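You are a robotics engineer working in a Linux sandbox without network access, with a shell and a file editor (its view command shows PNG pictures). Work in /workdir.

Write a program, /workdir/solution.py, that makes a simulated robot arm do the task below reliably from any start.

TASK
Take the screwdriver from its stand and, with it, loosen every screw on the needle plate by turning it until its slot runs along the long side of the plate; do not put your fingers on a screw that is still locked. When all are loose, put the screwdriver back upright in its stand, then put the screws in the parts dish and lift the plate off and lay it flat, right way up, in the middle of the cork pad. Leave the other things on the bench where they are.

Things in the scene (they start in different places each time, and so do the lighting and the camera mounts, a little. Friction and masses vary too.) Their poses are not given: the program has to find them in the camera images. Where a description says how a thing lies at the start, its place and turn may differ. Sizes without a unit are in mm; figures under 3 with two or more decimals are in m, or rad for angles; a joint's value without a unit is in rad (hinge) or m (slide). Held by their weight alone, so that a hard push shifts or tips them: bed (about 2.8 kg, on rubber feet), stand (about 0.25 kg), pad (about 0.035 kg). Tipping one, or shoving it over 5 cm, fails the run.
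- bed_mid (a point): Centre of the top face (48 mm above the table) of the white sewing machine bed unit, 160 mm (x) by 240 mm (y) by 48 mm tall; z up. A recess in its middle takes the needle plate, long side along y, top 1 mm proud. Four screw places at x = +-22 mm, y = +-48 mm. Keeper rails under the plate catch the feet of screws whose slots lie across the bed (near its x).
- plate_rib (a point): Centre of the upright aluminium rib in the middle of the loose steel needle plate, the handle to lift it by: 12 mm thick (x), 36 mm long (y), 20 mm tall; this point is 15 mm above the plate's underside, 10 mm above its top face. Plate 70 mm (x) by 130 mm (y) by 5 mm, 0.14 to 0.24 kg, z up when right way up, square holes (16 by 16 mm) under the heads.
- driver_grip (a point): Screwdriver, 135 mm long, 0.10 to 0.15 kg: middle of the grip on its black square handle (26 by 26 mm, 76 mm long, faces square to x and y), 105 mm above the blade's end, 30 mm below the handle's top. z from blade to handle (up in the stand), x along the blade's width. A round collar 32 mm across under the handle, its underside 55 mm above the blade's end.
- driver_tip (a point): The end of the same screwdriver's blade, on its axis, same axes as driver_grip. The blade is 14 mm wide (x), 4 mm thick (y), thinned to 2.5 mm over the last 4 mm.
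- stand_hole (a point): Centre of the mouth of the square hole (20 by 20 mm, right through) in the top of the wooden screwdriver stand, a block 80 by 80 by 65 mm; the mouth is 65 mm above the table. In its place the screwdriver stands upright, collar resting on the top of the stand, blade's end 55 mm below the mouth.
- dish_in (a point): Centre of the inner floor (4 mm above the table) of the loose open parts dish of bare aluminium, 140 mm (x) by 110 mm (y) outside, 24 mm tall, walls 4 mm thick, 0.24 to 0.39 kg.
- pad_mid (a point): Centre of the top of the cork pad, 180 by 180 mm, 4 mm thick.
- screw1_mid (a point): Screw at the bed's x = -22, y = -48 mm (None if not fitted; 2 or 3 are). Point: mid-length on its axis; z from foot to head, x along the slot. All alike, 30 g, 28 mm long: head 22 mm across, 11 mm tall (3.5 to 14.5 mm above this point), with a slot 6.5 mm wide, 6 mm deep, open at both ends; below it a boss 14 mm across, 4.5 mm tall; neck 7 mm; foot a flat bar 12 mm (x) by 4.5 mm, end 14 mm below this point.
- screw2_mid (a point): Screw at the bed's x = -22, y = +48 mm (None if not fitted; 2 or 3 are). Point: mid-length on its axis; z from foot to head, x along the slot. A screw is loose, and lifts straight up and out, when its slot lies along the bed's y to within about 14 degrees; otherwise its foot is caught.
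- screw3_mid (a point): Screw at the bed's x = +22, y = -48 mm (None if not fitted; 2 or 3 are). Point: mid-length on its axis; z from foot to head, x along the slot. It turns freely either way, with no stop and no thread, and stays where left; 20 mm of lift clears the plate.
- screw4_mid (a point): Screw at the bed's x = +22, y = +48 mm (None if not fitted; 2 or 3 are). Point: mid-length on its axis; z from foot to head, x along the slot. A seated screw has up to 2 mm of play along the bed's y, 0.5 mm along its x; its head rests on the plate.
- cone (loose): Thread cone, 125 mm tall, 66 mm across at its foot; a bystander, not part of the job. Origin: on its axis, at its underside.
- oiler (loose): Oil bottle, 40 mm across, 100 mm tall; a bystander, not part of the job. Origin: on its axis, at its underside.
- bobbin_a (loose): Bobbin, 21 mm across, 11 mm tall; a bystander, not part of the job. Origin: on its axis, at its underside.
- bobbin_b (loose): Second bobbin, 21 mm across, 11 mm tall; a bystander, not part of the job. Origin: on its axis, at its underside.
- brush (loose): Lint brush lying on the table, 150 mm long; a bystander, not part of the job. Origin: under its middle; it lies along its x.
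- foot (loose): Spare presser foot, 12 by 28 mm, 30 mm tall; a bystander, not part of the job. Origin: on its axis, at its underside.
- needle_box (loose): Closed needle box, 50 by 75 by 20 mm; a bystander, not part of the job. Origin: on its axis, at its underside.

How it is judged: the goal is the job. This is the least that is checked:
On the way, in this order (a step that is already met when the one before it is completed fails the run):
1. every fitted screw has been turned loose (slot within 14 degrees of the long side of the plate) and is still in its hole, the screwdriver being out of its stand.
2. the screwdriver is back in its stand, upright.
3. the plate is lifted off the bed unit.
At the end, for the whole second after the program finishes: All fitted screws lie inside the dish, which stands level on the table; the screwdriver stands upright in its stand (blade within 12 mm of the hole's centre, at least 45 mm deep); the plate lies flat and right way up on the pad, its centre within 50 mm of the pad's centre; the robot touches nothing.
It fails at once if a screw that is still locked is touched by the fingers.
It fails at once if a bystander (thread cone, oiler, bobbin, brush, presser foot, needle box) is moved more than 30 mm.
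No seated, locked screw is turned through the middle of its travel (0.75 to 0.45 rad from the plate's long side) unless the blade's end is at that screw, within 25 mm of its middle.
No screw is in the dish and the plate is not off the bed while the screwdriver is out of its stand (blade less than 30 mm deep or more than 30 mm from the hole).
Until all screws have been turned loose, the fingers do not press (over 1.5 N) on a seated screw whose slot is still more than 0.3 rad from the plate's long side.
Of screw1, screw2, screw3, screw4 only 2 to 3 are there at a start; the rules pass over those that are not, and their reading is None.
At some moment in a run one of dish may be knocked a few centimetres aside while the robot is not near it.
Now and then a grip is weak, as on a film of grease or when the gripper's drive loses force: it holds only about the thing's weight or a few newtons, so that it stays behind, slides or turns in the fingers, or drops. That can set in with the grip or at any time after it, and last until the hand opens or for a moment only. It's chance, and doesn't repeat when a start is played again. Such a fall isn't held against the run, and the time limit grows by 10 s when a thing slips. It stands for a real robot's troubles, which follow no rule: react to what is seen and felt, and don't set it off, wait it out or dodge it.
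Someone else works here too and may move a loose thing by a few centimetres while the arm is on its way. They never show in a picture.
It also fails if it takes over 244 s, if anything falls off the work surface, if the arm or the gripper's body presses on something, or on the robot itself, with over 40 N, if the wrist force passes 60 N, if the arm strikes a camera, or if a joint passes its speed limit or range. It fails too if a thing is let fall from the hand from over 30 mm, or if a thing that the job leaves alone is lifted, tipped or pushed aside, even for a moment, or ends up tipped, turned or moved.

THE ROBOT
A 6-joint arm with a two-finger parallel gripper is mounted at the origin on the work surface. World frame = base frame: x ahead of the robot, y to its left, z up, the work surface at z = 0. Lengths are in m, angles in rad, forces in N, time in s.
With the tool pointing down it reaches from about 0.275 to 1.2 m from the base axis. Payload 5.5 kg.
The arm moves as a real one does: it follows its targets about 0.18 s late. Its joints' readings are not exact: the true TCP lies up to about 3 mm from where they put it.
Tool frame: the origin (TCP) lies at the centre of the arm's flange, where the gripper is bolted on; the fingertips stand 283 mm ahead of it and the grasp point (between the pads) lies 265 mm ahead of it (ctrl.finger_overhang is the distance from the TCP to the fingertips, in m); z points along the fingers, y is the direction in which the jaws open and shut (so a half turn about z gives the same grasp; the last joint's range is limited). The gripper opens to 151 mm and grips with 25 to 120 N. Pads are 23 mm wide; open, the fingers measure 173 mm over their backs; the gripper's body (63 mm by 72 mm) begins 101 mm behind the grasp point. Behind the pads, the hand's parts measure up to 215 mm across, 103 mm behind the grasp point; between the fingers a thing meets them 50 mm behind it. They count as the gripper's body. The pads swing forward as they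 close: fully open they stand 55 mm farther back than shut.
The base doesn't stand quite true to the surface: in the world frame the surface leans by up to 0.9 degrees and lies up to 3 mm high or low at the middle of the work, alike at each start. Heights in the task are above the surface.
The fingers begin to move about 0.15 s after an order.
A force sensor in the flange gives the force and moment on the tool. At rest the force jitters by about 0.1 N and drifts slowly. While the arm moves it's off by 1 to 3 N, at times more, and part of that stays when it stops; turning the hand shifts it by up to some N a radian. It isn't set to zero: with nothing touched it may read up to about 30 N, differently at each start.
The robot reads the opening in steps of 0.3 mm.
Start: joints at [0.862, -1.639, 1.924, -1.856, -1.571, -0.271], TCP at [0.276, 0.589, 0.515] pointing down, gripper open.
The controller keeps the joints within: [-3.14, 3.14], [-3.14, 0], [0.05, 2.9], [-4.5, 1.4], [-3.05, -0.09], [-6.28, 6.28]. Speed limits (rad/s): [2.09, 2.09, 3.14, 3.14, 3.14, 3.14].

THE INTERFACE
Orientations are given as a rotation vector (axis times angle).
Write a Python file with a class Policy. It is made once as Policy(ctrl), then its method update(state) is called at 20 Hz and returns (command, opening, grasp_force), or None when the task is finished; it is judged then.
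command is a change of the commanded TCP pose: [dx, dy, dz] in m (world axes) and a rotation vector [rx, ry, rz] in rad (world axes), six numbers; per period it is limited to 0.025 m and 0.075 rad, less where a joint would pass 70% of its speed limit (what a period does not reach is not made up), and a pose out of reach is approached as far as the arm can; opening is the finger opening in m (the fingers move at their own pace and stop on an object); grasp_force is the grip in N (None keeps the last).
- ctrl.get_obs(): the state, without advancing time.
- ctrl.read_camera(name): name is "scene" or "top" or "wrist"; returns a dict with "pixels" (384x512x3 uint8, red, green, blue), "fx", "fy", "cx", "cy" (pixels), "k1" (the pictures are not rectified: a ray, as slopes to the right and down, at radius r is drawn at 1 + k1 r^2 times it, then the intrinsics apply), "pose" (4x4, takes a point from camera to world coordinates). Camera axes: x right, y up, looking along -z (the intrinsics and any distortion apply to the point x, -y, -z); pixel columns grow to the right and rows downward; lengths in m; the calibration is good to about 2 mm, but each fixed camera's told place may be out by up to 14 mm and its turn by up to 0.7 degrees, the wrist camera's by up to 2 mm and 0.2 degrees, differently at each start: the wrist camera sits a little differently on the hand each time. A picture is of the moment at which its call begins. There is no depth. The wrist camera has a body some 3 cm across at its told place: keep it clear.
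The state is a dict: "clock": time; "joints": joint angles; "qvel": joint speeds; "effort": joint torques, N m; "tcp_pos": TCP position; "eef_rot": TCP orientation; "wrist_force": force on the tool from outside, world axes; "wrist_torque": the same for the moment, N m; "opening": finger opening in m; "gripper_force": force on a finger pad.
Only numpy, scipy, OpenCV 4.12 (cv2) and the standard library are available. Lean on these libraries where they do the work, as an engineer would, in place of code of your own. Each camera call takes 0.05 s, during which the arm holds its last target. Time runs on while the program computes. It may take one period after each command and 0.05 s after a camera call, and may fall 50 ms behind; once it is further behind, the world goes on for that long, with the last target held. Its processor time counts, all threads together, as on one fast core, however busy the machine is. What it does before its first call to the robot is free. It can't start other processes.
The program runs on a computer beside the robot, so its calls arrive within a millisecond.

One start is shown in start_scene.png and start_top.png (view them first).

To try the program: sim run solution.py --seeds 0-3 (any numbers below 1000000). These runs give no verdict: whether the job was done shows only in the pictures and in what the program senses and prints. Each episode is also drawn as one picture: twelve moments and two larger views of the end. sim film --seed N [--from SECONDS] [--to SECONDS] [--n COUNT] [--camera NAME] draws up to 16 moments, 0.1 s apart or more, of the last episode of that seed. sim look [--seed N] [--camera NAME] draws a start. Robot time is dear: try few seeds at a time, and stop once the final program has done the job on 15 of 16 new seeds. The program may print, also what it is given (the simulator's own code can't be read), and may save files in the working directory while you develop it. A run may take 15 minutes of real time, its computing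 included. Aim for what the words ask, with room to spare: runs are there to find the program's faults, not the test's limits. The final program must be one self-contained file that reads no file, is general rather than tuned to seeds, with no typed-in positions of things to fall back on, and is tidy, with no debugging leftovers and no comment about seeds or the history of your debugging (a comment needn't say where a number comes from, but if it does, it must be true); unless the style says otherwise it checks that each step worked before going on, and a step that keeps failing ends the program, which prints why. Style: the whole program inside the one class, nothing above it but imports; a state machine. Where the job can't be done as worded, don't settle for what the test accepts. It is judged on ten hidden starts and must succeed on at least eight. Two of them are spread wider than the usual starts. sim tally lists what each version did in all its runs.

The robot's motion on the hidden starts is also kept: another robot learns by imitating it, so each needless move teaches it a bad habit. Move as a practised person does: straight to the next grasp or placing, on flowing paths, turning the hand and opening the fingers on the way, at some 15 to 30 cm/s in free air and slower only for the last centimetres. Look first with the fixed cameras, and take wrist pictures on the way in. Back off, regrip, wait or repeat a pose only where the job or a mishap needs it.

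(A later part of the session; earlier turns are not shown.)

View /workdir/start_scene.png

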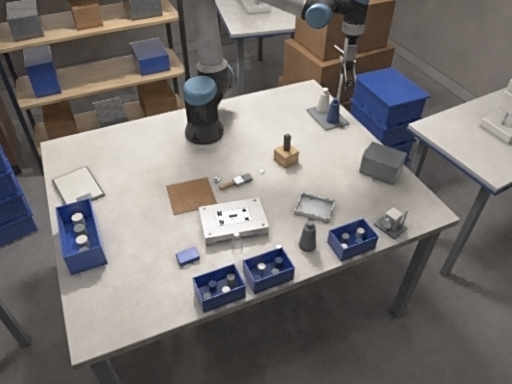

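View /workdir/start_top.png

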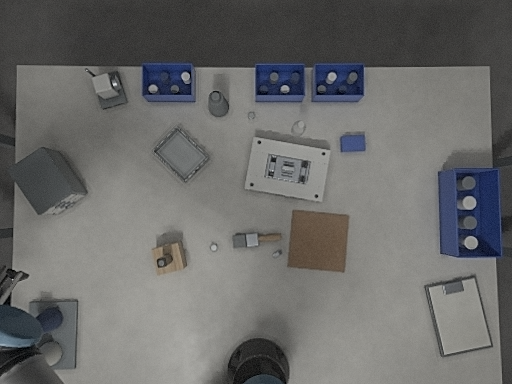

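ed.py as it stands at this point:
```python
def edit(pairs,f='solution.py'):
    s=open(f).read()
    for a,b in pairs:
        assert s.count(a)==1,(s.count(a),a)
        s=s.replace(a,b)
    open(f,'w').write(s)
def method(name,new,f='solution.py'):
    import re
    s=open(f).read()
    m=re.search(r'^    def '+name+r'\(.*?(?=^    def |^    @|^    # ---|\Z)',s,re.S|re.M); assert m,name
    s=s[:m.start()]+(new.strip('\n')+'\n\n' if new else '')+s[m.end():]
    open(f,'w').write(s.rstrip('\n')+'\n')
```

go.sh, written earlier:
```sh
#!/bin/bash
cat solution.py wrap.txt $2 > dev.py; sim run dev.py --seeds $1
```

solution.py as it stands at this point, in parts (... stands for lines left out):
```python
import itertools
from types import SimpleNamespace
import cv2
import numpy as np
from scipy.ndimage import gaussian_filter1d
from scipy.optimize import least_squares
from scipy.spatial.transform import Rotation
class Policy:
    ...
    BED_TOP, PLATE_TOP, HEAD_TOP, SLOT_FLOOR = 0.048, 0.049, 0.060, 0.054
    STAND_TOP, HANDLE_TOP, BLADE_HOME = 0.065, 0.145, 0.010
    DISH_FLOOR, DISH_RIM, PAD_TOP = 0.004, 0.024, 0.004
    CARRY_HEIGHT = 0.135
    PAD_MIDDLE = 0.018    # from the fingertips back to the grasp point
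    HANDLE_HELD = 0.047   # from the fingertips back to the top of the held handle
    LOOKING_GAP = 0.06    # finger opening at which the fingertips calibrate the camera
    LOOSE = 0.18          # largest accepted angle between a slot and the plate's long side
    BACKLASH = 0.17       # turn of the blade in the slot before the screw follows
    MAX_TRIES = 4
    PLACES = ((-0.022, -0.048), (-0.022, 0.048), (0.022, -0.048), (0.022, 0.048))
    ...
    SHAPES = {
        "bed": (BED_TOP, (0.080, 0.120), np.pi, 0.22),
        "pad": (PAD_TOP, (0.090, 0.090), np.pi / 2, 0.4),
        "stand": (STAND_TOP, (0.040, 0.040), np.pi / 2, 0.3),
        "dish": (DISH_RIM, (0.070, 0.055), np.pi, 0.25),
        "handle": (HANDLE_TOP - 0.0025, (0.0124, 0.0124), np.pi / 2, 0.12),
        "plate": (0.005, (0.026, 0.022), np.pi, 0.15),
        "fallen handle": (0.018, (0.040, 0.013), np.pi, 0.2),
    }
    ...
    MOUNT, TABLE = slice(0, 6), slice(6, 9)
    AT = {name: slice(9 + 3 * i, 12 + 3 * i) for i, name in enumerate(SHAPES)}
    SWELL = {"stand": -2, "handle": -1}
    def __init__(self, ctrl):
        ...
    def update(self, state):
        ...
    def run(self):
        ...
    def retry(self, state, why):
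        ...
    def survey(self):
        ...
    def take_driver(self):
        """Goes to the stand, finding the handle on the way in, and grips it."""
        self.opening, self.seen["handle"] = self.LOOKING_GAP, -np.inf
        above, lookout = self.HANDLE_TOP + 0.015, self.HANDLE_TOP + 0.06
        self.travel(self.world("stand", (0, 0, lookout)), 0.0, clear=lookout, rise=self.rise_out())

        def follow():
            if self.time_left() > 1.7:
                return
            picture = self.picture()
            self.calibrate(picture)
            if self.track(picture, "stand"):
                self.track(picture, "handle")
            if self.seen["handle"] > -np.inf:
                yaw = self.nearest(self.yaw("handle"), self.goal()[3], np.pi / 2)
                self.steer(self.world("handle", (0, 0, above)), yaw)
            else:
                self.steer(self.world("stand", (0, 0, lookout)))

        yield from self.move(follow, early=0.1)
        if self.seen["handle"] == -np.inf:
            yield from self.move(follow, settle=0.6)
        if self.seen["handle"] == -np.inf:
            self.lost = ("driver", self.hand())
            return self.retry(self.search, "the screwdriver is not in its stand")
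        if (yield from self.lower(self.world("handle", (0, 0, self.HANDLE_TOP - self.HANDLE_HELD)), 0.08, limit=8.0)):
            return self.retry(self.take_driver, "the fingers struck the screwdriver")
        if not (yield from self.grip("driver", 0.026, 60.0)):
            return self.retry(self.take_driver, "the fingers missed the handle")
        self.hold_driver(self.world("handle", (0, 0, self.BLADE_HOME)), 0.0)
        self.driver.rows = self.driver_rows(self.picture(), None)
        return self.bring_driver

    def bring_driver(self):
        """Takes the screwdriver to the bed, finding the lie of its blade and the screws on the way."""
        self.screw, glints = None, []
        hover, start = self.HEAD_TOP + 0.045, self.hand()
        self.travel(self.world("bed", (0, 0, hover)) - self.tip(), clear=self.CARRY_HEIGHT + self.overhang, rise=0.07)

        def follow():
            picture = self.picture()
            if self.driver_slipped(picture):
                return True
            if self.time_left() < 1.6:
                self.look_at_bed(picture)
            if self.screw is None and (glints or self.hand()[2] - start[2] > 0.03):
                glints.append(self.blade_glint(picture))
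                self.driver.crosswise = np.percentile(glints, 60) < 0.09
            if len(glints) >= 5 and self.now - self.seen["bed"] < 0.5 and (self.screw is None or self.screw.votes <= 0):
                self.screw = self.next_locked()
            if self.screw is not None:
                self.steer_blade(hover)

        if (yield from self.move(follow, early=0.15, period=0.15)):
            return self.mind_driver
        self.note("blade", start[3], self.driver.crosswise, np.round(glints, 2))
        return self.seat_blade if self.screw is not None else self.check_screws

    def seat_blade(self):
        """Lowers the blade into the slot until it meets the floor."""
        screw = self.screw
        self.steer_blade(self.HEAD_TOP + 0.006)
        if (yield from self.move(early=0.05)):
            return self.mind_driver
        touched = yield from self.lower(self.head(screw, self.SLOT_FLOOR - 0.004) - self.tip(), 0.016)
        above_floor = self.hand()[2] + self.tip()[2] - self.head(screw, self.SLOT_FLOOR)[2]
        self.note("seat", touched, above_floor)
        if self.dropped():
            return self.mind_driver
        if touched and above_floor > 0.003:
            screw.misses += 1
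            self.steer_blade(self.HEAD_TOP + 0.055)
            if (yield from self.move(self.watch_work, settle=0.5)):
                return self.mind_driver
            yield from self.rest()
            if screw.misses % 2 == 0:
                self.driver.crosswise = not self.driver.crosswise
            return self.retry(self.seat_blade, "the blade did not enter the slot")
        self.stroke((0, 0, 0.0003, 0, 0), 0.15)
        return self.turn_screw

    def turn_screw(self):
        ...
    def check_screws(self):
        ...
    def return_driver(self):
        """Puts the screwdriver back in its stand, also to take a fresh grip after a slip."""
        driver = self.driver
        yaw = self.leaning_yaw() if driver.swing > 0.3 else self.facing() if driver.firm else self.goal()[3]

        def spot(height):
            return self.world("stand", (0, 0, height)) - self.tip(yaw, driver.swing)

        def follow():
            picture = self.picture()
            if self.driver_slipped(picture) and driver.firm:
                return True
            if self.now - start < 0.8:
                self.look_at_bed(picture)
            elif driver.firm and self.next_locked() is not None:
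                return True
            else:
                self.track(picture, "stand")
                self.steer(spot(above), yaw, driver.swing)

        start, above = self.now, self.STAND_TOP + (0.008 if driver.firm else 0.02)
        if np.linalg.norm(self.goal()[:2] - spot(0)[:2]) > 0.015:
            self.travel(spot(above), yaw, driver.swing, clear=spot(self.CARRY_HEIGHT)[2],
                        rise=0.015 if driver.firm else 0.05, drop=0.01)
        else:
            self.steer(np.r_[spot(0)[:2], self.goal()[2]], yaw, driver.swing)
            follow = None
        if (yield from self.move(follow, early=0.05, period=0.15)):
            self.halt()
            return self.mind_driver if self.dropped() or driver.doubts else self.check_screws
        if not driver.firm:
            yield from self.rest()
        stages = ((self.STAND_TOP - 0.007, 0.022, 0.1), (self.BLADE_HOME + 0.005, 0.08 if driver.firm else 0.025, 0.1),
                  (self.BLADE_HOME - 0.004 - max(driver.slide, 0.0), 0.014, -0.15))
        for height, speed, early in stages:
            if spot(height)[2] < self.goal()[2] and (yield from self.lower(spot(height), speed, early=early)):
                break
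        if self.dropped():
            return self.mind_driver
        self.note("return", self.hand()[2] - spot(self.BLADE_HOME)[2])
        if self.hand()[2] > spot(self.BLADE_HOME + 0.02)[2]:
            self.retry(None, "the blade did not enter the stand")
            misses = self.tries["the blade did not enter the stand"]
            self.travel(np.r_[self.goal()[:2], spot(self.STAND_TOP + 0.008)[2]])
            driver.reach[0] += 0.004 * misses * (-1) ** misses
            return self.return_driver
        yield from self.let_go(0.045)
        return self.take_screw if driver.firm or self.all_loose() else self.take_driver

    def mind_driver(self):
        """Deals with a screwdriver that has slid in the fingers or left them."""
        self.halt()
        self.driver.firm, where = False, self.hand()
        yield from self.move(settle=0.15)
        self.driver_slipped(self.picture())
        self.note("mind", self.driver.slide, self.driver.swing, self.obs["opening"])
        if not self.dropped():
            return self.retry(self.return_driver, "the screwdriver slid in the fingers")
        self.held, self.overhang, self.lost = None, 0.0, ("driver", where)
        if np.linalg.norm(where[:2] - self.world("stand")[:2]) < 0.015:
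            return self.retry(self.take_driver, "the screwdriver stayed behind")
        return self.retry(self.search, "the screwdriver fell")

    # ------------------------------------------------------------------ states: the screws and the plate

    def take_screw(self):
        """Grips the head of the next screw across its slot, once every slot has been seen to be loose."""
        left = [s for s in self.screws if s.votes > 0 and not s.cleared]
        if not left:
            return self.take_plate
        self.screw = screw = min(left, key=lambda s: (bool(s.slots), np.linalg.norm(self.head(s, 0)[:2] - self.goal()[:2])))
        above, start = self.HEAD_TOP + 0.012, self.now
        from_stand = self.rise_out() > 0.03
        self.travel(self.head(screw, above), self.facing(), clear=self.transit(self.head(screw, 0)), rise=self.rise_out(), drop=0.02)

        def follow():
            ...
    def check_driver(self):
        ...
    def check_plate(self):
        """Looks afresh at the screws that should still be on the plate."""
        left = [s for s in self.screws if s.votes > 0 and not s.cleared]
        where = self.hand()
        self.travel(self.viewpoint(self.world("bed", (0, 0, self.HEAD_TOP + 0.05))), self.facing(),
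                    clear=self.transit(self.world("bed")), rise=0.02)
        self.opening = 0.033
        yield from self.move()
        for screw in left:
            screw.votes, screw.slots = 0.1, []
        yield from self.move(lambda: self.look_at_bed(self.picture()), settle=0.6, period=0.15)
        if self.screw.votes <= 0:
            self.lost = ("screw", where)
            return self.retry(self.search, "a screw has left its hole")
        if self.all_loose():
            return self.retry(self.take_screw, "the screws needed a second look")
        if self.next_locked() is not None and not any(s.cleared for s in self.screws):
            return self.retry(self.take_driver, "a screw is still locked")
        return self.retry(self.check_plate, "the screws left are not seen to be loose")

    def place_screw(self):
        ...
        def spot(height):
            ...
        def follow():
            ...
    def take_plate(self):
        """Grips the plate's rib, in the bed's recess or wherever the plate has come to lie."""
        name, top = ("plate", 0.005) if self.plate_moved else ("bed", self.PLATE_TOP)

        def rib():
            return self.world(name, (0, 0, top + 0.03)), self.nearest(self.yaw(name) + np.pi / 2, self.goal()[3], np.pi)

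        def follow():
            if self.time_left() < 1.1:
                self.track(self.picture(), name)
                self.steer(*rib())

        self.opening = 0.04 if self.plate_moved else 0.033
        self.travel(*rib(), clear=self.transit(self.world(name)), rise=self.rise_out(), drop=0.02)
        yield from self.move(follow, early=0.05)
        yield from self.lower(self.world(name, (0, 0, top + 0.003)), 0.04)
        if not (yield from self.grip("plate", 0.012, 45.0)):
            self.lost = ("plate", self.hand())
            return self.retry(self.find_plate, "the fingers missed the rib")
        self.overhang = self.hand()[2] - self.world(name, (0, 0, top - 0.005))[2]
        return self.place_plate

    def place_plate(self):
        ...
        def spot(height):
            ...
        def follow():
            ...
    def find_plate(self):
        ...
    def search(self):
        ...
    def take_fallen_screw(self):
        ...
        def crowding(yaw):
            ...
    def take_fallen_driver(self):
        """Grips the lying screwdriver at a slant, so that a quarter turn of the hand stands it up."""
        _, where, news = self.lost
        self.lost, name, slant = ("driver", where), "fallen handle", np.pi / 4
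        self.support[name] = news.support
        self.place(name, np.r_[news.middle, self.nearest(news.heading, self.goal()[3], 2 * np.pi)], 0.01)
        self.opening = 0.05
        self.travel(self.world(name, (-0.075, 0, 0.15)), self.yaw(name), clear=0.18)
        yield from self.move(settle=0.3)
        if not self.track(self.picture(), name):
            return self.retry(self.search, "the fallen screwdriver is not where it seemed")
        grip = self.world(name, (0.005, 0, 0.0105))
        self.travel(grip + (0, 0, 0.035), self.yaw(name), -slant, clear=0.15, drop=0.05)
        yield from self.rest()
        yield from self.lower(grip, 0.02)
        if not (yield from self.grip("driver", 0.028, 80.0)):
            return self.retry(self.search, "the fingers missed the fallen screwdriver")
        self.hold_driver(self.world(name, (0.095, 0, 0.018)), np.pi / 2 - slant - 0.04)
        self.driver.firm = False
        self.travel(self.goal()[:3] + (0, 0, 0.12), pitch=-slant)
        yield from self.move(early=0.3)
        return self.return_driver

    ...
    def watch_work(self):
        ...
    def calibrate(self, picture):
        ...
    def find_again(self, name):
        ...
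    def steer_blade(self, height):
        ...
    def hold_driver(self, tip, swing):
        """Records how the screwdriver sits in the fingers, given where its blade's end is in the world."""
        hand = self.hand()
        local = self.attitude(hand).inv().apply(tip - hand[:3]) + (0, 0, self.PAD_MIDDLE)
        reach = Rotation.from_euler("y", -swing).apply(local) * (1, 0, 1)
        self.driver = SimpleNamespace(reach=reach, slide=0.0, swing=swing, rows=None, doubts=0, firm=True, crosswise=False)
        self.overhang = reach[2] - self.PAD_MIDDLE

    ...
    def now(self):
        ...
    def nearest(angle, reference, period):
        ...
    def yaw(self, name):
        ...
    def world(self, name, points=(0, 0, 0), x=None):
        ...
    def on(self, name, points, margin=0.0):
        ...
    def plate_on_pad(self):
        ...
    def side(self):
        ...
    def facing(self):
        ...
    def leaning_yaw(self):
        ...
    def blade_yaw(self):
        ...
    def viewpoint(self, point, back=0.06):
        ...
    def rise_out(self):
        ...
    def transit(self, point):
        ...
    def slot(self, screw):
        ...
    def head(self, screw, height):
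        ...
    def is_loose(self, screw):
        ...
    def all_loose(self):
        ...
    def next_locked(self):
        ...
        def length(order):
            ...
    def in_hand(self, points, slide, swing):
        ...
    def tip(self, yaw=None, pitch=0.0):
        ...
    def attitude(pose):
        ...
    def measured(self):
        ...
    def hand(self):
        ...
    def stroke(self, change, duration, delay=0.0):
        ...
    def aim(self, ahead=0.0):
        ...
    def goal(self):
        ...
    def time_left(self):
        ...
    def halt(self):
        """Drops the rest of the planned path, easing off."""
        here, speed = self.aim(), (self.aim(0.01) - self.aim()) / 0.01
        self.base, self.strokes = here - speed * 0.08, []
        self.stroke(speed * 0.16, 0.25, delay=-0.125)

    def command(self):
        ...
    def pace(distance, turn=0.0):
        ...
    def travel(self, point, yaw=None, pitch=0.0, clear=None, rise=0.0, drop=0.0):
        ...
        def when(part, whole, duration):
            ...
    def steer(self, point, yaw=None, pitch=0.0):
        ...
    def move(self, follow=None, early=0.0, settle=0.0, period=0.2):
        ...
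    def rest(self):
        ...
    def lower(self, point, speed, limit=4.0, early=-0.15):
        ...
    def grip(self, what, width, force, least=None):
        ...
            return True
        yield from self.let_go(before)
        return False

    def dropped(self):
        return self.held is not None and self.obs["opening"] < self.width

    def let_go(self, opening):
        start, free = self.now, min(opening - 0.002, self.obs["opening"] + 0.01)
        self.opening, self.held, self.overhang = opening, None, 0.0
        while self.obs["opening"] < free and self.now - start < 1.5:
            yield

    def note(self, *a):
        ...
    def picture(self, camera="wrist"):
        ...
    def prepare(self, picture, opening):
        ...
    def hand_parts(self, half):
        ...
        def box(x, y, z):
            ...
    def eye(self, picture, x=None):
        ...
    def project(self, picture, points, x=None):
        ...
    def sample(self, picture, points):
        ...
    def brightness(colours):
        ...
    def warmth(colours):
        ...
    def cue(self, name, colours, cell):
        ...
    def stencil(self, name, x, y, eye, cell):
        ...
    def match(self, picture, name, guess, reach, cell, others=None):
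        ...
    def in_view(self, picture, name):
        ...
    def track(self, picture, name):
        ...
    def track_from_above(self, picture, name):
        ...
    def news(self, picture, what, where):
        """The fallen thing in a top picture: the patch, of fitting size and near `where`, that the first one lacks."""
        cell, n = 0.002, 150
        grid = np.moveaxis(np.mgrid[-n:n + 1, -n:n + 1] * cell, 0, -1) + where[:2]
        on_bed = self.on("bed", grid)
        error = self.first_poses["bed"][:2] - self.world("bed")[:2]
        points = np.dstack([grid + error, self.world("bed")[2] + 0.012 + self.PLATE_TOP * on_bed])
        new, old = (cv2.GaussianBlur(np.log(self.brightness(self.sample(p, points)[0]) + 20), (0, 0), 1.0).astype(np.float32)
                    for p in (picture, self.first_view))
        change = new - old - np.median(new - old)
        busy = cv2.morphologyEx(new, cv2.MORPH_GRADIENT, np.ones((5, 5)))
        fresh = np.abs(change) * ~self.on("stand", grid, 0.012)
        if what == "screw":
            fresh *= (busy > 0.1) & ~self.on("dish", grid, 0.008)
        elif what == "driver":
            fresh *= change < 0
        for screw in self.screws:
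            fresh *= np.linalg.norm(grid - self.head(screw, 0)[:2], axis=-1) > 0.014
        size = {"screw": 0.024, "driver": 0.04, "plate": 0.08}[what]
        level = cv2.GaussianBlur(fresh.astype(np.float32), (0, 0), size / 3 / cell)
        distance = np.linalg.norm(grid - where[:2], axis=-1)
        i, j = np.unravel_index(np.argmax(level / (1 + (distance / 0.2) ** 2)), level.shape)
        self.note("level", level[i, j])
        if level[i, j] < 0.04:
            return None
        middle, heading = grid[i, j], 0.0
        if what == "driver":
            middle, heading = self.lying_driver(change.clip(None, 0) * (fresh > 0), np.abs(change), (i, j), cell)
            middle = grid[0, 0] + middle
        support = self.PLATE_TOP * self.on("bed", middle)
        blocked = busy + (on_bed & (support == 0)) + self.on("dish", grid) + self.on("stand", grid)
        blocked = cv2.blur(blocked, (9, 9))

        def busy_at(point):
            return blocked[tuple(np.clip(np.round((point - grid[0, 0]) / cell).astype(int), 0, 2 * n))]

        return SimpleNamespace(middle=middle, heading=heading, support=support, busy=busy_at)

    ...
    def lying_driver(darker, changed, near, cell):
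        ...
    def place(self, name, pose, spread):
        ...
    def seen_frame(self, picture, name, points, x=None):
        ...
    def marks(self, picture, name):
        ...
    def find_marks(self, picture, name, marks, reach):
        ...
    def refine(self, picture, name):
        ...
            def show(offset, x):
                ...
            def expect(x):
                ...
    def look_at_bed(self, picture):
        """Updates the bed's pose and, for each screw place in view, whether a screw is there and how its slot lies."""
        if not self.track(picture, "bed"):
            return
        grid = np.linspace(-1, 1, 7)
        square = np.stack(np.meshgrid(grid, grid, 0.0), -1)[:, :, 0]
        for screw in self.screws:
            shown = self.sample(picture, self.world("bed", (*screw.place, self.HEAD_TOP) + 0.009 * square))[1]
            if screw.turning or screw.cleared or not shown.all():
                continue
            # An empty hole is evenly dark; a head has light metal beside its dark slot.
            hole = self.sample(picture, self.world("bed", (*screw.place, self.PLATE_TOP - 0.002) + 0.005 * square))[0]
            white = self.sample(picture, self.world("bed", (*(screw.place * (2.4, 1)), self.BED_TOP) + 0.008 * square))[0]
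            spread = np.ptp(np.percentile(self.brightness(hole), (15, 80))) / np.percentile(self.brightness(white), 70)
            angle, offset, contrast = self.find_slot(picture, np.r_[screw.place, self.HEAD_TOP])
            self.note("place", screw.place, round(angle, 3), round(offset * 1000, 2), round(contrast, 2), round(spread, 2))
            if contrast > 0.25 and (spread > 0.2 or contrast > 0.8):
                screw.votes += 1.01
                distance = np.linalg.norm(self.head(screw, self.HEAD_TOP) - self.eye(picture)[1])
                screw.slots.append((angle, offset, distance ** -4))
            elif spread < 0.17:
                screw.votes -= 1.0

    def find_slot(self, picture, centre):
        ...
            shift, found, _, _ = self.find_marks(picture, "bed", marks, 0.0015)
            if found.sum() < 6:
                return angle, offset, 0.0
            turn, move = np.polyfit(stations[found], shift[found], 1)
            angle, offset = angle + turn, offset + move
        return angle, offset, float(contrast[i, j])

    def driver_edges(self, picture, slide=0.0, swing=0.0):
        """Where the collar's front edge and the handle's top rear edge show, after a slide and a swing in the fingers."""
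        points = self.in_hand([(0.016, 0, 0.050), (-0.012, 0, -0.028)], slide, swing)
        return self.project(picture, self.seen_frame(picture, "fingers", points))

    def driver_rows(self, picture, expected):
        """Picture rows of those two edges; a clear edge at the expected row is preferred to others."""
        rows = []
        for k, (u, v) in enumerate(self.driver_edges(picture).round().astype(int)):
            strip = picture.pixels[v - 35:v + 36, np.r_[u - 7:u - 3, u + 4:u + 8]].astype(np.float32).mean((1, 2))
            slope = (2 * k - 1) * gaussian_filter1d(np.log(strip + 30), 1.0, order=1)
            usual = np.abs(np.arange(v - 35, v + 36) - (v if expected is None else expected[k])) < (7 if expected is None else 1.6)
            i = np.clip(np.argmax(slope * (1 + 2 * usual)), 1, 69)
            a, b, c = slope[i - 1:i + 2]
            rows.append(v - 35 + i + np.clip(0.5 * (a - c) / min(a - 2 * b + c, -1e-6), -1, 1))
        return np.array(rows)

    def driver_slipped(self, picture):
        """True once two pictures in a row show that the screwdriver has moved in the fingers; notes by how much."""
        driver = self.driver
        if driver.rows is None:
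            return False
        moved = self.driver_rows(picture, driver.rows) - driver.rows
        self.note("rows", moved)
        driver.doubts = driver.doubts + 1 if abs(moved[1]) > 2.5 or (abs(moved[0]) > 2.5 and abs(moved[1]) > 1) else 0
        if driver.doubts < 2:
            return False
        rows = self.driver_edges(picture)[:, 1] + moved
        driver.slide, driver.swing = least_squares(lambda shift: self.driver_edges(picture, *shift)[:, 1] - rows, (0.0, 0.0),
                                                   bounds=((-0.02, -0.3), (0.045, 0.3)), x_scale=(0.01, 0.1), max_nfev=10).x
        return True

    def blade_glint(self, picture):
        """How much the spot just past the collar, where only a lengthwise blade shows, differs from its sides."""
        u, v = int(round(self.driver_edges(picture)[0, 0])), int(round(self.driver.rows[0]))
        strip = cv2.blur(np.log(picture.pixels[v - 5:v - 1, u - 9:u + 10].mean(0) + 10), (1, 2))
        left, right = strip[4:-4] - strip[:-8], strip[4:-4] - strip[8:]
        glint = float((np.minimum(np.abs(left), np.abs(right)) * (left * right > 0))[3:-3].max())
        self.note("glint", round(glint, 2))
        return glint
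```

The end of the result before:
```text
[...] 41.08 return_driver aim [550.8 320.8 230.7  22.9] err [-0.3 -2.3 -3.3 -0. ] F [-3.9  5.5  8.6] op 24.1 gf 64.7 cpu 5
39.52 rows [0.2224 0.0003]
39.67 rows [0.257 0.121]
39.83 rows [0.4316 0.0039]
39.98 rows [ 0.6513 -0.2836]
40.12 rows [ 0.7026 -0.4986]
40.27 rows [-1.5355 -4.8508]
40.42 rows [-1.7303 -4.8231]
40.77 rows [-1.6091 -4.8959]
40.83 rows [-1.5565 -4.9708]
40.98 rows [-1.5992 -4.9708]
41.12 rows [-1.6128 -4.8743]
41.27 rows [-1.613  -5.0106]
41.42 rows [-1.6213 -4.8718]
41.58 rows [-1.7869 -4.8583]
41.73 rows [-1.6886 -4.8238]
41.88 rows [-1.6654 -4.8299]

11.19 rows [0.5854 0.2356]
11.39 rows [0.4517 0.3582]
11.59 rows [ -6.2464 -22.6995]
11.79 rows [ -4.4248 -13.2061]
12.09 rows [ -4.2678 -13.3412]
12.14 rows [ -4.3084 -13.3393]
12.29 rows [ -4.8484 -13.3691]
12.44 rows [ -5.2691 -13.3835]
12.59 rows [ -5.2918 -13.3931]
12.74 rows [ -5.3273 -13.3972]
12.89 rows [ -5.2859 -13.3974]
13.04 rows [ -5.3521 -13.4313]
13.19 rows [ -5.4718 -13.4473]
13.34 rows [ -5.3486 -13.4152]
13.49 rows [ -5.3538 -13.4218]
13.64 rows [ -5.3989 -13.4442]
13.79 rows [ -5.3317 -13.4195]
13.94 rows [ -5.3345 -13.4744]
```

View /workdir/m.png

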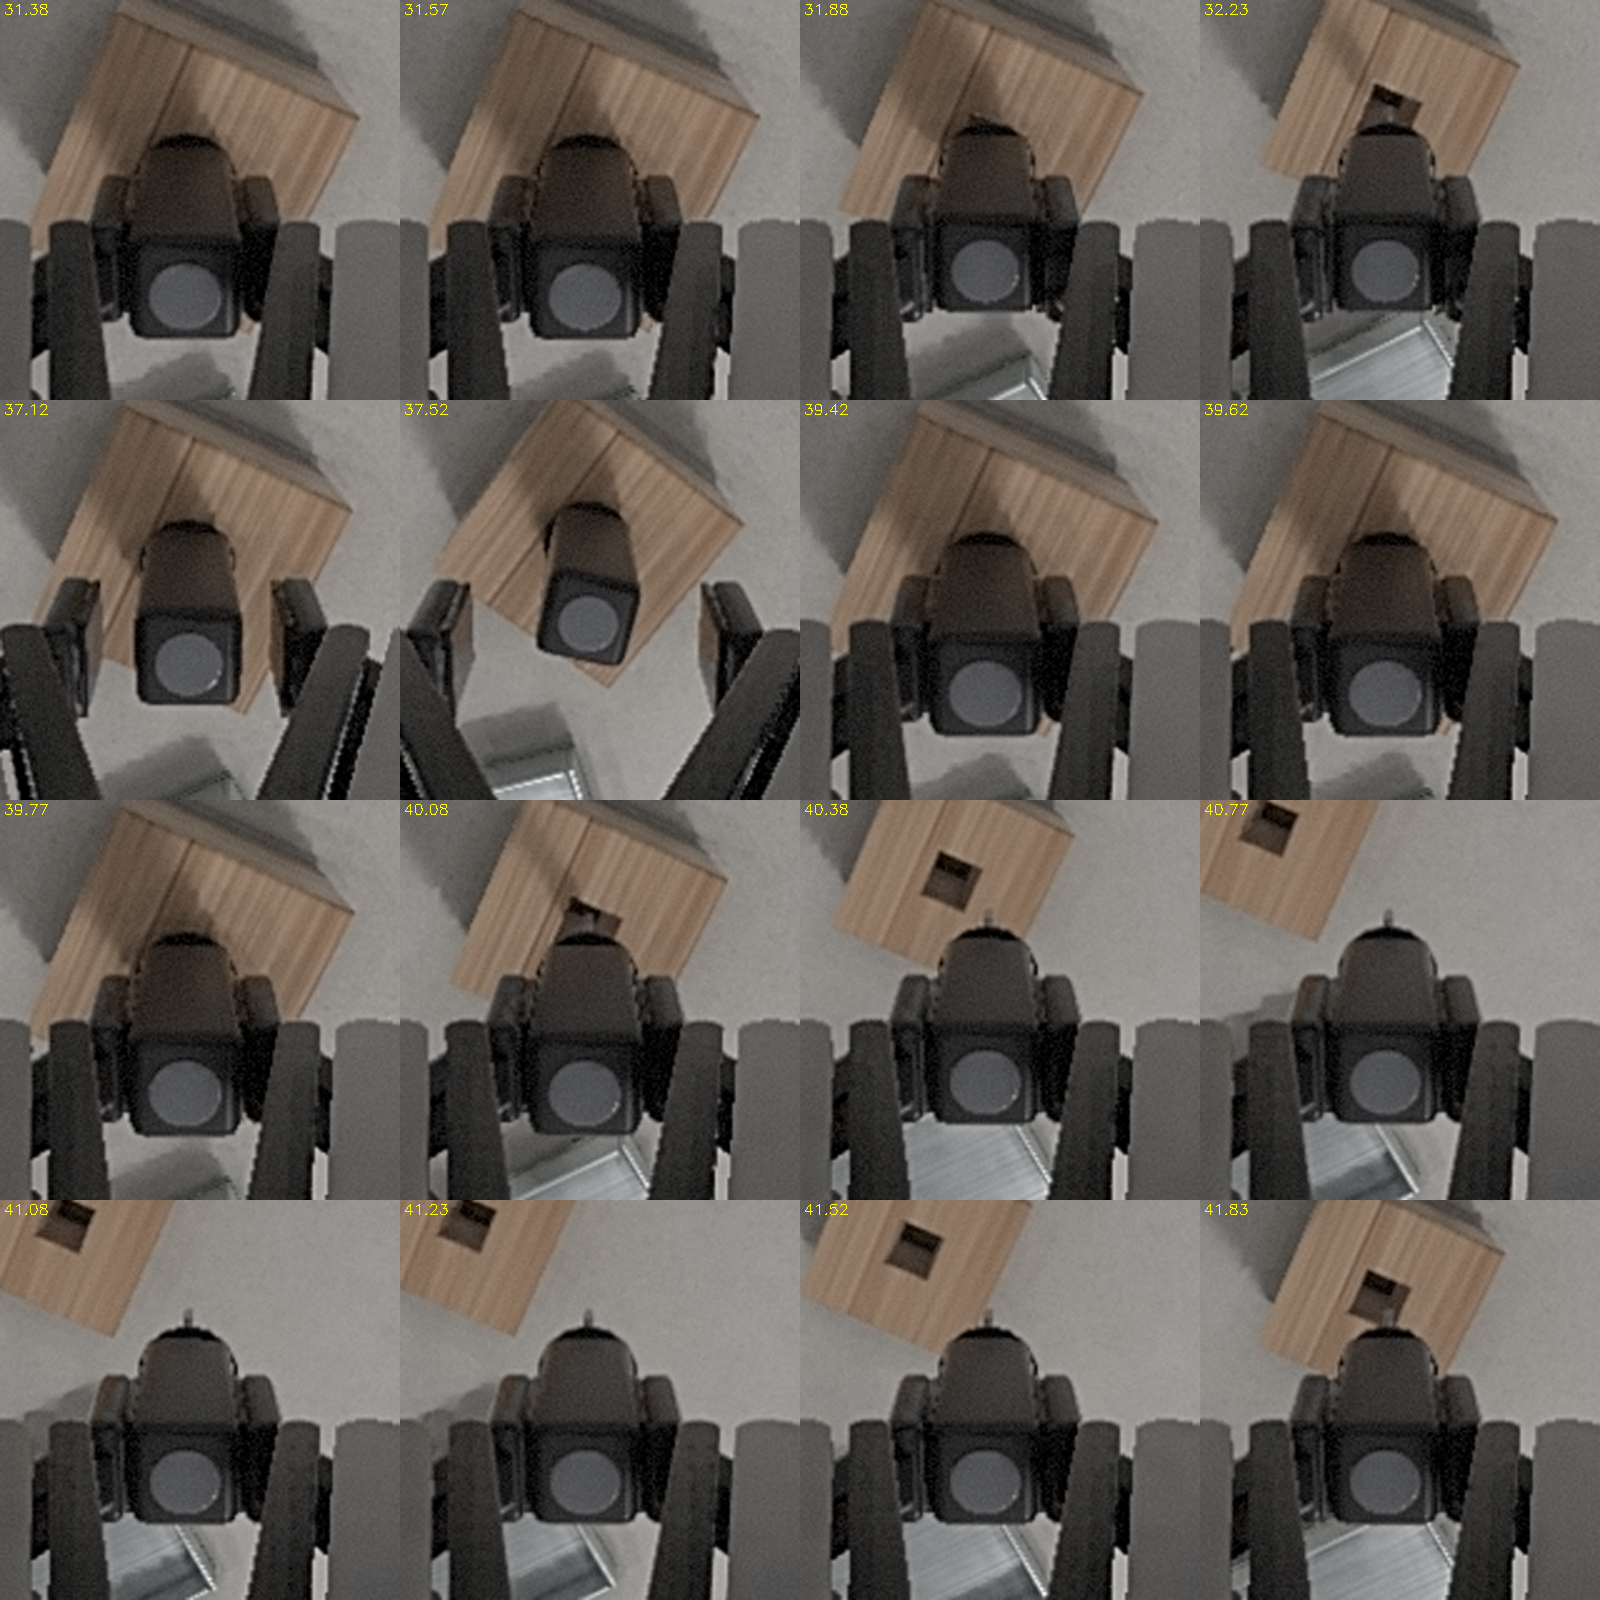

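```bash
cd /workdir; python3 - <<'E'
from ed import *
edit([
('self.grip("driver", 0.026, 60.0)','self.grip("driver", 0.026, 30.0)'),
('self.grip("plate", 0.012, 45.0)','self.grip("plate", 0.012, 30.0)'),
('self.grip("driver", 0.028, 80.0)','self.grip("driver", 0.028, 50.0)'),
('''        self.driver.rows = self.driver_rows(self.picture(), None)
''','''        picture = self.picture()
        self.driver.bias = self.driver_rows(picture, (0.0, 0.0), 7.0)
'''),
('rows=None, doubts=0, firm=True, crosswise=False)','bias=None, doubts=0,\n                                      firm=True, faltered=False, crosswise=False, errand=self.return_driver)'),
('''        self.screw, glints = None, []
        hover, start = self.HEAD_TOP + 0.045, self.hand()
        self.travel(self.world("bed", (0, 0, hover)) - self.tip(), clear=self.CARRY_HEIGHT + self.overhang, rise=0.07)
''','''        self.screw, self.driver.errand = None, self.bring_driver
        hover, glints = self.HEAD_TOP + 0.045, []
        rise = self.world("stand", (0, 0, self.STAND_TOP + 0.015))[2] + self.overhang - self.goal()[2]
        self.travel(self.world("bed", (0, 0, hover)) - self.tip(), clear=self.CARRY_HEIGHT + self.overhang, rise=rise)
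'''),
('(glints or self.hand()[2] - start[2] > 0.03)','self.hand()[2] - self.overhang > self.BLADE_HOME + 0.03'),
('self.note("blade", start[3], ','self.note("blade", self.yaw("handle"), '),
('''        screw = self.screw
        self.steer_blade(self.HEAD_TOP + 0.006)''','''        screw, self.driver.errand = self.screw, self.check_screws
        self.steer_blade(self.HEAD_TOP + 0.006)'''),
('''        if self.dropped():
            return self.mind_driver
        if touched and''','''        if self.dropped():
            return self.mind_driver
        if touched and'''),
('''        driver = self.driver
        yaw = self.leaning_yaw()''','''        driver = self.driver
        driver.errand = self.return_driver
        yaw = self.leaning_yaw()'''),
('''            if self.driver_slipped(picture) and driver.firm:
                return True
            if self.now - start < 0.8:
                self.look_at_bed(picture)
            elif driver.firm and self.next_locked() is not None:
                return True
''','''            if self.driver_slipped(picture) and driver.firm:
                return True
            if self.now - start < 0.8:
                self.look_at_bed(picture)
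            elif driver.firm and self.next_locked() is not None:
                return True
'''),
('''            self.halt()
            return self.mind_driver if self.dropped() or driver.doubts else self.check_screws''',
'''            if self.dropped() or driver.faltered or self.next_locked() is None:
                return self.mind_driver
            self.halt()
            return self.check_screws'''),
('''        self.base, self.strokes = here - speed * 0.08, []
''','''        if here[2] < self.hand()[2]:
            here[2], speed[2] = self.hand()[2], 0.0
        self.base, self.strokes = here - speed * 0.08, []
'''),
('"""Drops the rest of the planned path, easing off."""','"""Drops the rest of the planned path, easing off but going no lower."""'),
('''            if self.dropped():
                return True
            if follow and''','''            if self.dropped() or self.driver_falters():
                return True
            if follow and'''),
('''    def let_go(self''','''    def driver_falters(self):
        """True at the moment when the grip on the screwdriver is felt to weaken."""
        if self.held != "driver" or self.driver.faltered or self.obs["gripper_force"] > 0.5 * self.force:
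            return False
        self.driver.faltered = True
        return True

    def let_go(self'''),
('''        if self.screw.votes <= 0:
            self.lost = ("screw", where)''','''        if self.screw.votes <= 0 or (self.screw.handled and not self.screw.slots):
            self.lost = ("screw", where)'''),
('''        for screw in self.screws:
            fresh *= np.linalg''','''        for screw in self.screws:
            if not (screw is self.screw and what == "screw" and 0 < screw.votes < 1):
                fresh *= np.linalg'''),
('int(round(self.driver.rows[0]))','int(round(edge[1] + self.driver.bias[0]))'),
('''        u, v = int(round(self.driver_edges(picture)[0, 0])), ''','''        edge = self.driver_edges(picture, self.driver.slide, self.driver.swing)[0]
        u, v = int(round(edge[0])), '''),
('def driver_edges(self, picture, slide=0.0, swing=0.0)','def driver_edges(self, picture, slide, swing)'),
])
method('mind_driver','''
    def mind_driver(self):
        """Stops to see what a slip has done: carries on if the grip is sound again, else regrips or fetches."""
        driver, where = self.driver, self.hand()
        self.halt()
        for _ in range(5):
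            self.driver_slipped(self.picture())
            yield
        self.note("mind", driver.slide, driver.swing, self.obs["opening"], self.obs["gripper_force"])
        if self.dropped():
            self.held, self.overhang, self.lost = None, 0.0, ("driver", where)
            if np.linalg.norm(where[:2] - self.world("stand")[:2]) < 0.015:
                return self.retry(self.take_driver, "the screwdriver stayed behind")
            return self.retry(self.search, "the screwdriver fell")
        recovered = driver.faltered and self.obs["gripper_force"] > 0.8 * self.force and driver.doubts == 0
        if recovered and driver.slide < 0.02 and abs(driver.swing) < 0.03:
            driver.faltered = False
            return self.retry(driver.errand, "the grip on the screwdriver faltered")
        driver.firm, driver.faltered = False, True
        return self.retry(self.return_driver, "the screwdriver slid in the fingers")
''')
method('driver_rows','''
    def driver_rows(self, picture, bias, leeway):
        """How many rows those two edges lie from their computed places; a clear edge near `bias` is preferred."""
        offsets = []
        for k, (u, row) in enumerate(self.driver_edges(picture, self.driver.slide, self.driver.swing)):
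            u, rows = int(round(u)), int(round(row)) + np.arange(-35, 36)
            strip = picture.pixels[rows][:, np.r_[u - 7:u - 3, u + 4:u + 8]].mean((1, 2))
            slope = (2 * k - 1) * gaussian_filter1d(np.log(strip + 30), 1.0, order=1)
            i = np.clip(np.argmax(slope * (1 + 2 * (np.abs(rows - row - bias[k]) < leeway))), 1, len(rows) - 2)
            a, b, c = slope[i - 1:i + 2]
            offsets.append(rows[i] + np.clip(0.5 * (a - c) / min(a - 2 * b + c, -1e-6), -1, 1) - row)
        return np.array(offsets)
''')
method('driver_slipped','''
    def driver_slipped(self, picture):
        """True when two pictures in a row show that the screwdriver has moved in the fingers; notes where to."""
        driver = self.driver
        if driver.bias is None:
            return False
        moved = self.driver_rows(picture, driver.bias, 1.6) - driver.bias
        self.note("rows", moved)
        driver.doubts = driver.doubts + 1 if abs(moved[1]) > 2 or (abs(moved[0]) > 2.5 and abs(moved[1]) > 1) else 0
        if driver.doubts < 2:
            return False
        rows = self.driver_edges(picture, driver.slide, driver.swing)[:, 1] + moved
        driver.slide, driver.swing = least_squares(
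            lambda shift: self.driver_edges(picture, *shift)[:, 1] - rows, (0.0, 0.0),
            bounds=((-0.02, -0.3), (0.045, 0.3)), x_scale=(0.01, 0.1), max_nfev=10).x
        self.overhang = driver.reach[2] + driver.slide - self.PAD_MIDDLE
        return True
''')
edit([('''        self.driver.firm = False
        self.travel(self.goal()''','''        self.driver.firm, self.driver.faltered = False, True
        self.travel(self.goal()''')])
E
cat >> util.py <<'E'
def grips(k):
    O=[e for e in rd(k) if e[0]=='obs'];N=[e for e in rd(k) if e[0]=='note' and e[2][0]=='grip'];out=[]
    for n in N:
        seg=[e for e in O if e[1]>=n[1]];w=None
        for i,e in enumerate(seg):
            if e[2]['gripper_force']<14: w=e;break
        if w is not None: out.append(f"{n[1]:.0f}:{n[2][1]*1e3:.0f}mm/{seg[0][2]['gripper_force']:.0f}N/{w[1]-n[1]:.2f}s")
    print(k,*out)
E
time ./go.sh 12-19
```

```text
seed 12: ran (64.45 s, 0.8 s of it while the program computed)
  peaks (forces smoothed over 0.04 s; joint_speed as a share of its limit): {'wrist_N': 21.69, 'joint_speed': 0.43}; upsets: ['dish knocked at 9.8 s']
  printed:
    log 16
    6.9 blade -0.6032 False [0.24 0.65 0.84 0.13 0.17 0.25]
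    8.4 seat True -0.002
    14.7 seat True -0.0025
    20.7 seat True -0.0023
    26.9 return -0.0015
    29.3 slot 1.5361 [-0.0001  0.    ]
    34.1 dish False 0.95 3.55
    37.4 slot 1.5427 [ 0. -0.]
    42.4 dish False 0.95 3.75
    45.5 slot 1.5333 [ 0.0001 -0.    ]
    50.7 dish False 0.95 3.95
    54.6 s: the fingers missed the rib
    62.0 pad True -0.0023 1.65
    end 63.1 mount/table [-1.3 -0.7 -1.7  1.7 -1.9 -3.   0.5  0.3  2.9]
seed 13: ran (58.0 s, 0.75 s of it while the program computed)
  peaks (forces smoothed over 0.04 s; joint_speed as a share of its limit): {'wrist_N': 14.9, 'joint_speed': 0.43}; upsets: ['dish was moved 32 mm at 1.3 s', 'dish knocked at 49.4 s']
  printed:
    log 18
    7.0 blade -0.736 False [0.6  0.66 0.79 0.09 0.13 0.05 0.2  0.19]
    8.6 seat True -0.0019
    14.1 seat True -0.0023
    19.8 seat True -0.0022
    26.2 return -0.0015
    28.9 slot 1.5384 [-0.0001  0.    ]
    33.4 dish False 1.15 3.35
    36.0 slot 1.5279 [ 0.0002 -0.    ]
    40.3 dish False 1.05 3.05
    43.0 slot 1.5215 [ 0.0002 -0.    ]
    47.7 dish False 1.05 3.45
    55.5 pad True -0.0017 1.65
    end 56.7 mount/table [-2.   0.8 -1.3 -2.7  1.3 -1.2  1.3 -0.4  3.9]
seed 14: ran (48.92 s, 0.72 s of it while the program computed)
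  peaks (forces smoothed over 0.04 s; joint_speed as a share of its limit): {'wrist_N': 16.0, 'joint_speed': 0.44}; upsets: ['dish knocked at 18.7 s']
  printed:
    log 17
    6.9 blade 0.1101 False [0.17 0.34 0.15 0.17 0.34 0.38 0.38 0.4  0.38]
    8.4 seat True -0.0015
    14.9 seat True -0.0029
    22.6 return -0.0016
    26.0 slot 1.5537 [-0.001   0.0001]
    31.2 dish False 1.05 4.05
    34.1 slot 1.5393 [-0.0003  0.    ]
    38.7 dish False 0.95 3.35
    46.4 pad True -0.0008 1.55
    end 47.6 mount/table [-1.1  1.7  0.6 -3.5  0.5 -2.6  0.5 -2.2  4.8]
seed 15: ran (59.61 s, 0.76 s of it while the program computed)
  peaks (forces smoothed over 0.04 s; joint_speed as a share of its limit): {'wrist_N': 26.48, 'joint_speed': 0.4}; upsets: ['dish knocked at 27.5 s']
  printed:
    log 15
    5.8 mind 0.0045 0.0043 0.025 36.784
    5.8 s: the grip on the screwdriver faltered
    7.7 blade -0.3713 False [0.14 0.12 0.09 0.13 0.27 0.36]
    9.2 seat True -0.0017
    14.3 seat True -0.003
    19.6 seat False -0.0036
    26.2 return -0.0025
    29.3 slot 1.5468 [ 0.0001 -0.    ]
    34.1 dish False 1.25 3.65
    36.9 slot 1.5243 [ 0.0004 -0.0001]
    41.4 dish False 1.05 3.25
    44.3 slot 1.4404 [-0.0001  0.    ]
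    49.2 dish False 1.05 3.65
    57.1 pad True -0.0021 1.65
    end 58.3 mount/table [ 2.1  0.6 -0.8 -0.6  3.2 -0.5  1.2 -5.8  1.7]
seed 16: ran (46.42 s, 0.82 s of it while the program computed)
  peaks (forces smoothed over 0.04 s; joint_speed as a share of its limit): {'wrist_N': 20.2, 'joint_speed': 0.43}; upsets: ['dish was moved 20 mm at 2.7 s']
  printed:
    log 19
    7.0 blade 0.6119 False [0.36 0.68 0.35 0.28 0.46 0.44 0.43 0.4  0.4 ]
    8.6 seat True -0.0026
    15.5 seat True -0.0026
    22.1 return -0.0003
    25.2 slot 1.5586 [-0.0006  0.    ]
    30.0 dish False 1.15 3.55
    32.4 slot 1.5263 [-0.0004  0.0001]
    36.5 dish False 1.05 2.85
    43.9 pad True -0.0021 1.65
    end 45.1 mount/table [-0.3  1.3 -0.9  0.3  1.9 -1.6  0.8 -2.1  0.7]
seed 17: ran (61.14 s, 0.64 s of it while the program computed)
  peaks (forces smoothed over 0.04 s; joint_speed as a share of its limit): {'wrist_N': 18.34, 'joint_speed': 0.43}; upsets: ['dish knocked at 18.7 s']
  printed:
    log 20
    6.7 blade 0.3769 False [0.64 0.48 0.23 0.34 0.66 0.76]
    8.2 seat True -0.0015
    14.4 seat True -0.0021
    20.7 seat True -0.0015
    26.9 return -0.0005
    29.4 slot 1.5153 [-0.0006  0.0001]
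    34.4 dish False 1.15 3.75
    37.6 slot 1.5317 [-0.0004  0.0001]
    42.5 dish False 0.95 3.75
    45.6 slot 1.5259 [-0.0003  0.0001]
    50.6 dish False 1.05 3.85
    58.6 pad True -0.0008 1.5
    end 59.8 mount/table [-0.5 -0.1 -1.3 -2.7  1.3 -0.3  0.8  1.   3.8]
seed 18: ran (59.03 s, 0.68 s of it while the program computed)
  peaks (forces smoothed over 0.04 s; joint_speed as a share of its limit): {'wrist_N': 18.09, 'joint_speed': 0.44}; upsets: ['dish knocked at 19.4 s', 'dish was moved 35 mm at 40.5 s']
  printed:
    log 21
    7.1 blade -0.3655 False [0.29 0.52 0.36 0.52 0.66]
    8.8 seat False -0.0034
    9.6 mind -0.0067 -0.0101 0.0256 15.4136
    9.6 s: the screwdriver slid in the fingers
    16.4 return -0.0033
    21.6 blade 0.1248 False [0.09 0.49 0.29 0.38 0.78 0.76 0.43 0.44 0.82]
    23.0 seat True 0.0002
    29.0 seat True 0.0009
    35.0 return -0.0003
    37.6 slot 1.4891 [-0.0006  0.0002]
    42.4 dish False 1.0 3.6
    45.0 slot 1.5453 [-0.0004  0.    ]
    49.3 dish False 1.05 3.05
    56.5 pad True 0.0006 1.35
    end 57.7 mount/table [-1.3  2.  -0.7 -2.   0.3  1.5  1.7 -3.  10.3]
seed 19: ran (66.33 s, 0.92 s of it while the program computed)
  peaks (forces smoothed over 0.04 s; joint_speed as a share of its limit): {'wrist_N': 18.21, 'joint_speed': 0.43}; upsets: ['dish knocked at 7.5 s']
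  printed:
    log 22
    6.3 blade 0.5082 False [0.   0.73 0.19 0.26 0.29 0.47]
    8.0 seat False -0.0035
    13.5 seat False -0.0036
    19.2 seat False -0.0036
    25.7 return -0.0036
    30.1 s: the screws needed a second look
    30.8 slot 1.5224 [ 0.0003 -0.0001]
    32.5 s: a screw stayed behind
    33.8 s: the screws needed a second look
    34.5 slot 1.5335 [-0.0004  0.0001]
    39.2 dish False 1.05 3.45
    41.6 slot 1.7314 [0.0001 0.0001]
    43.2 s: a screw stayed behind
    44.6 s: the screws needed a second look
    45.3 slot 1.5749 [-0.0002 -0.    ]
    49.8 dish False 1.05 3.25
    51.9 slot 1.559 [ 0.0001 -0.    ]
    56.1 dish False 0.95 2.95
    63.8 pad True 0.0002 1.5
    end 65.0 mount/table [ 1.2  1.7 -0.6 -5.5  4.1  1.7  1.  -1.9  8.1]
seed 12 drawn, picture: /workdir/pics/film_29_12.png
seed 13 drawn, picture: /workdir/pics/film_29_13.png
seed 14 drawn, picture: /workdir/pics/film_29_14.png
seed 15 drawn, picture: /workdir/pics/film_29_15.png
seed 16 drawn, picture: /workdir/pics/film_29_16.png
seed 17 drawn, picture: /workdir/pics/film_29_17.png
seed 18 drawn, picture: /workdir/pics/film_29_18.png
seed 19 drawn, picture: /workdir/pics/film_29_19.png
8 run

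real	5m5.844s
user	0m0.034s
sys	0m0.007s
```

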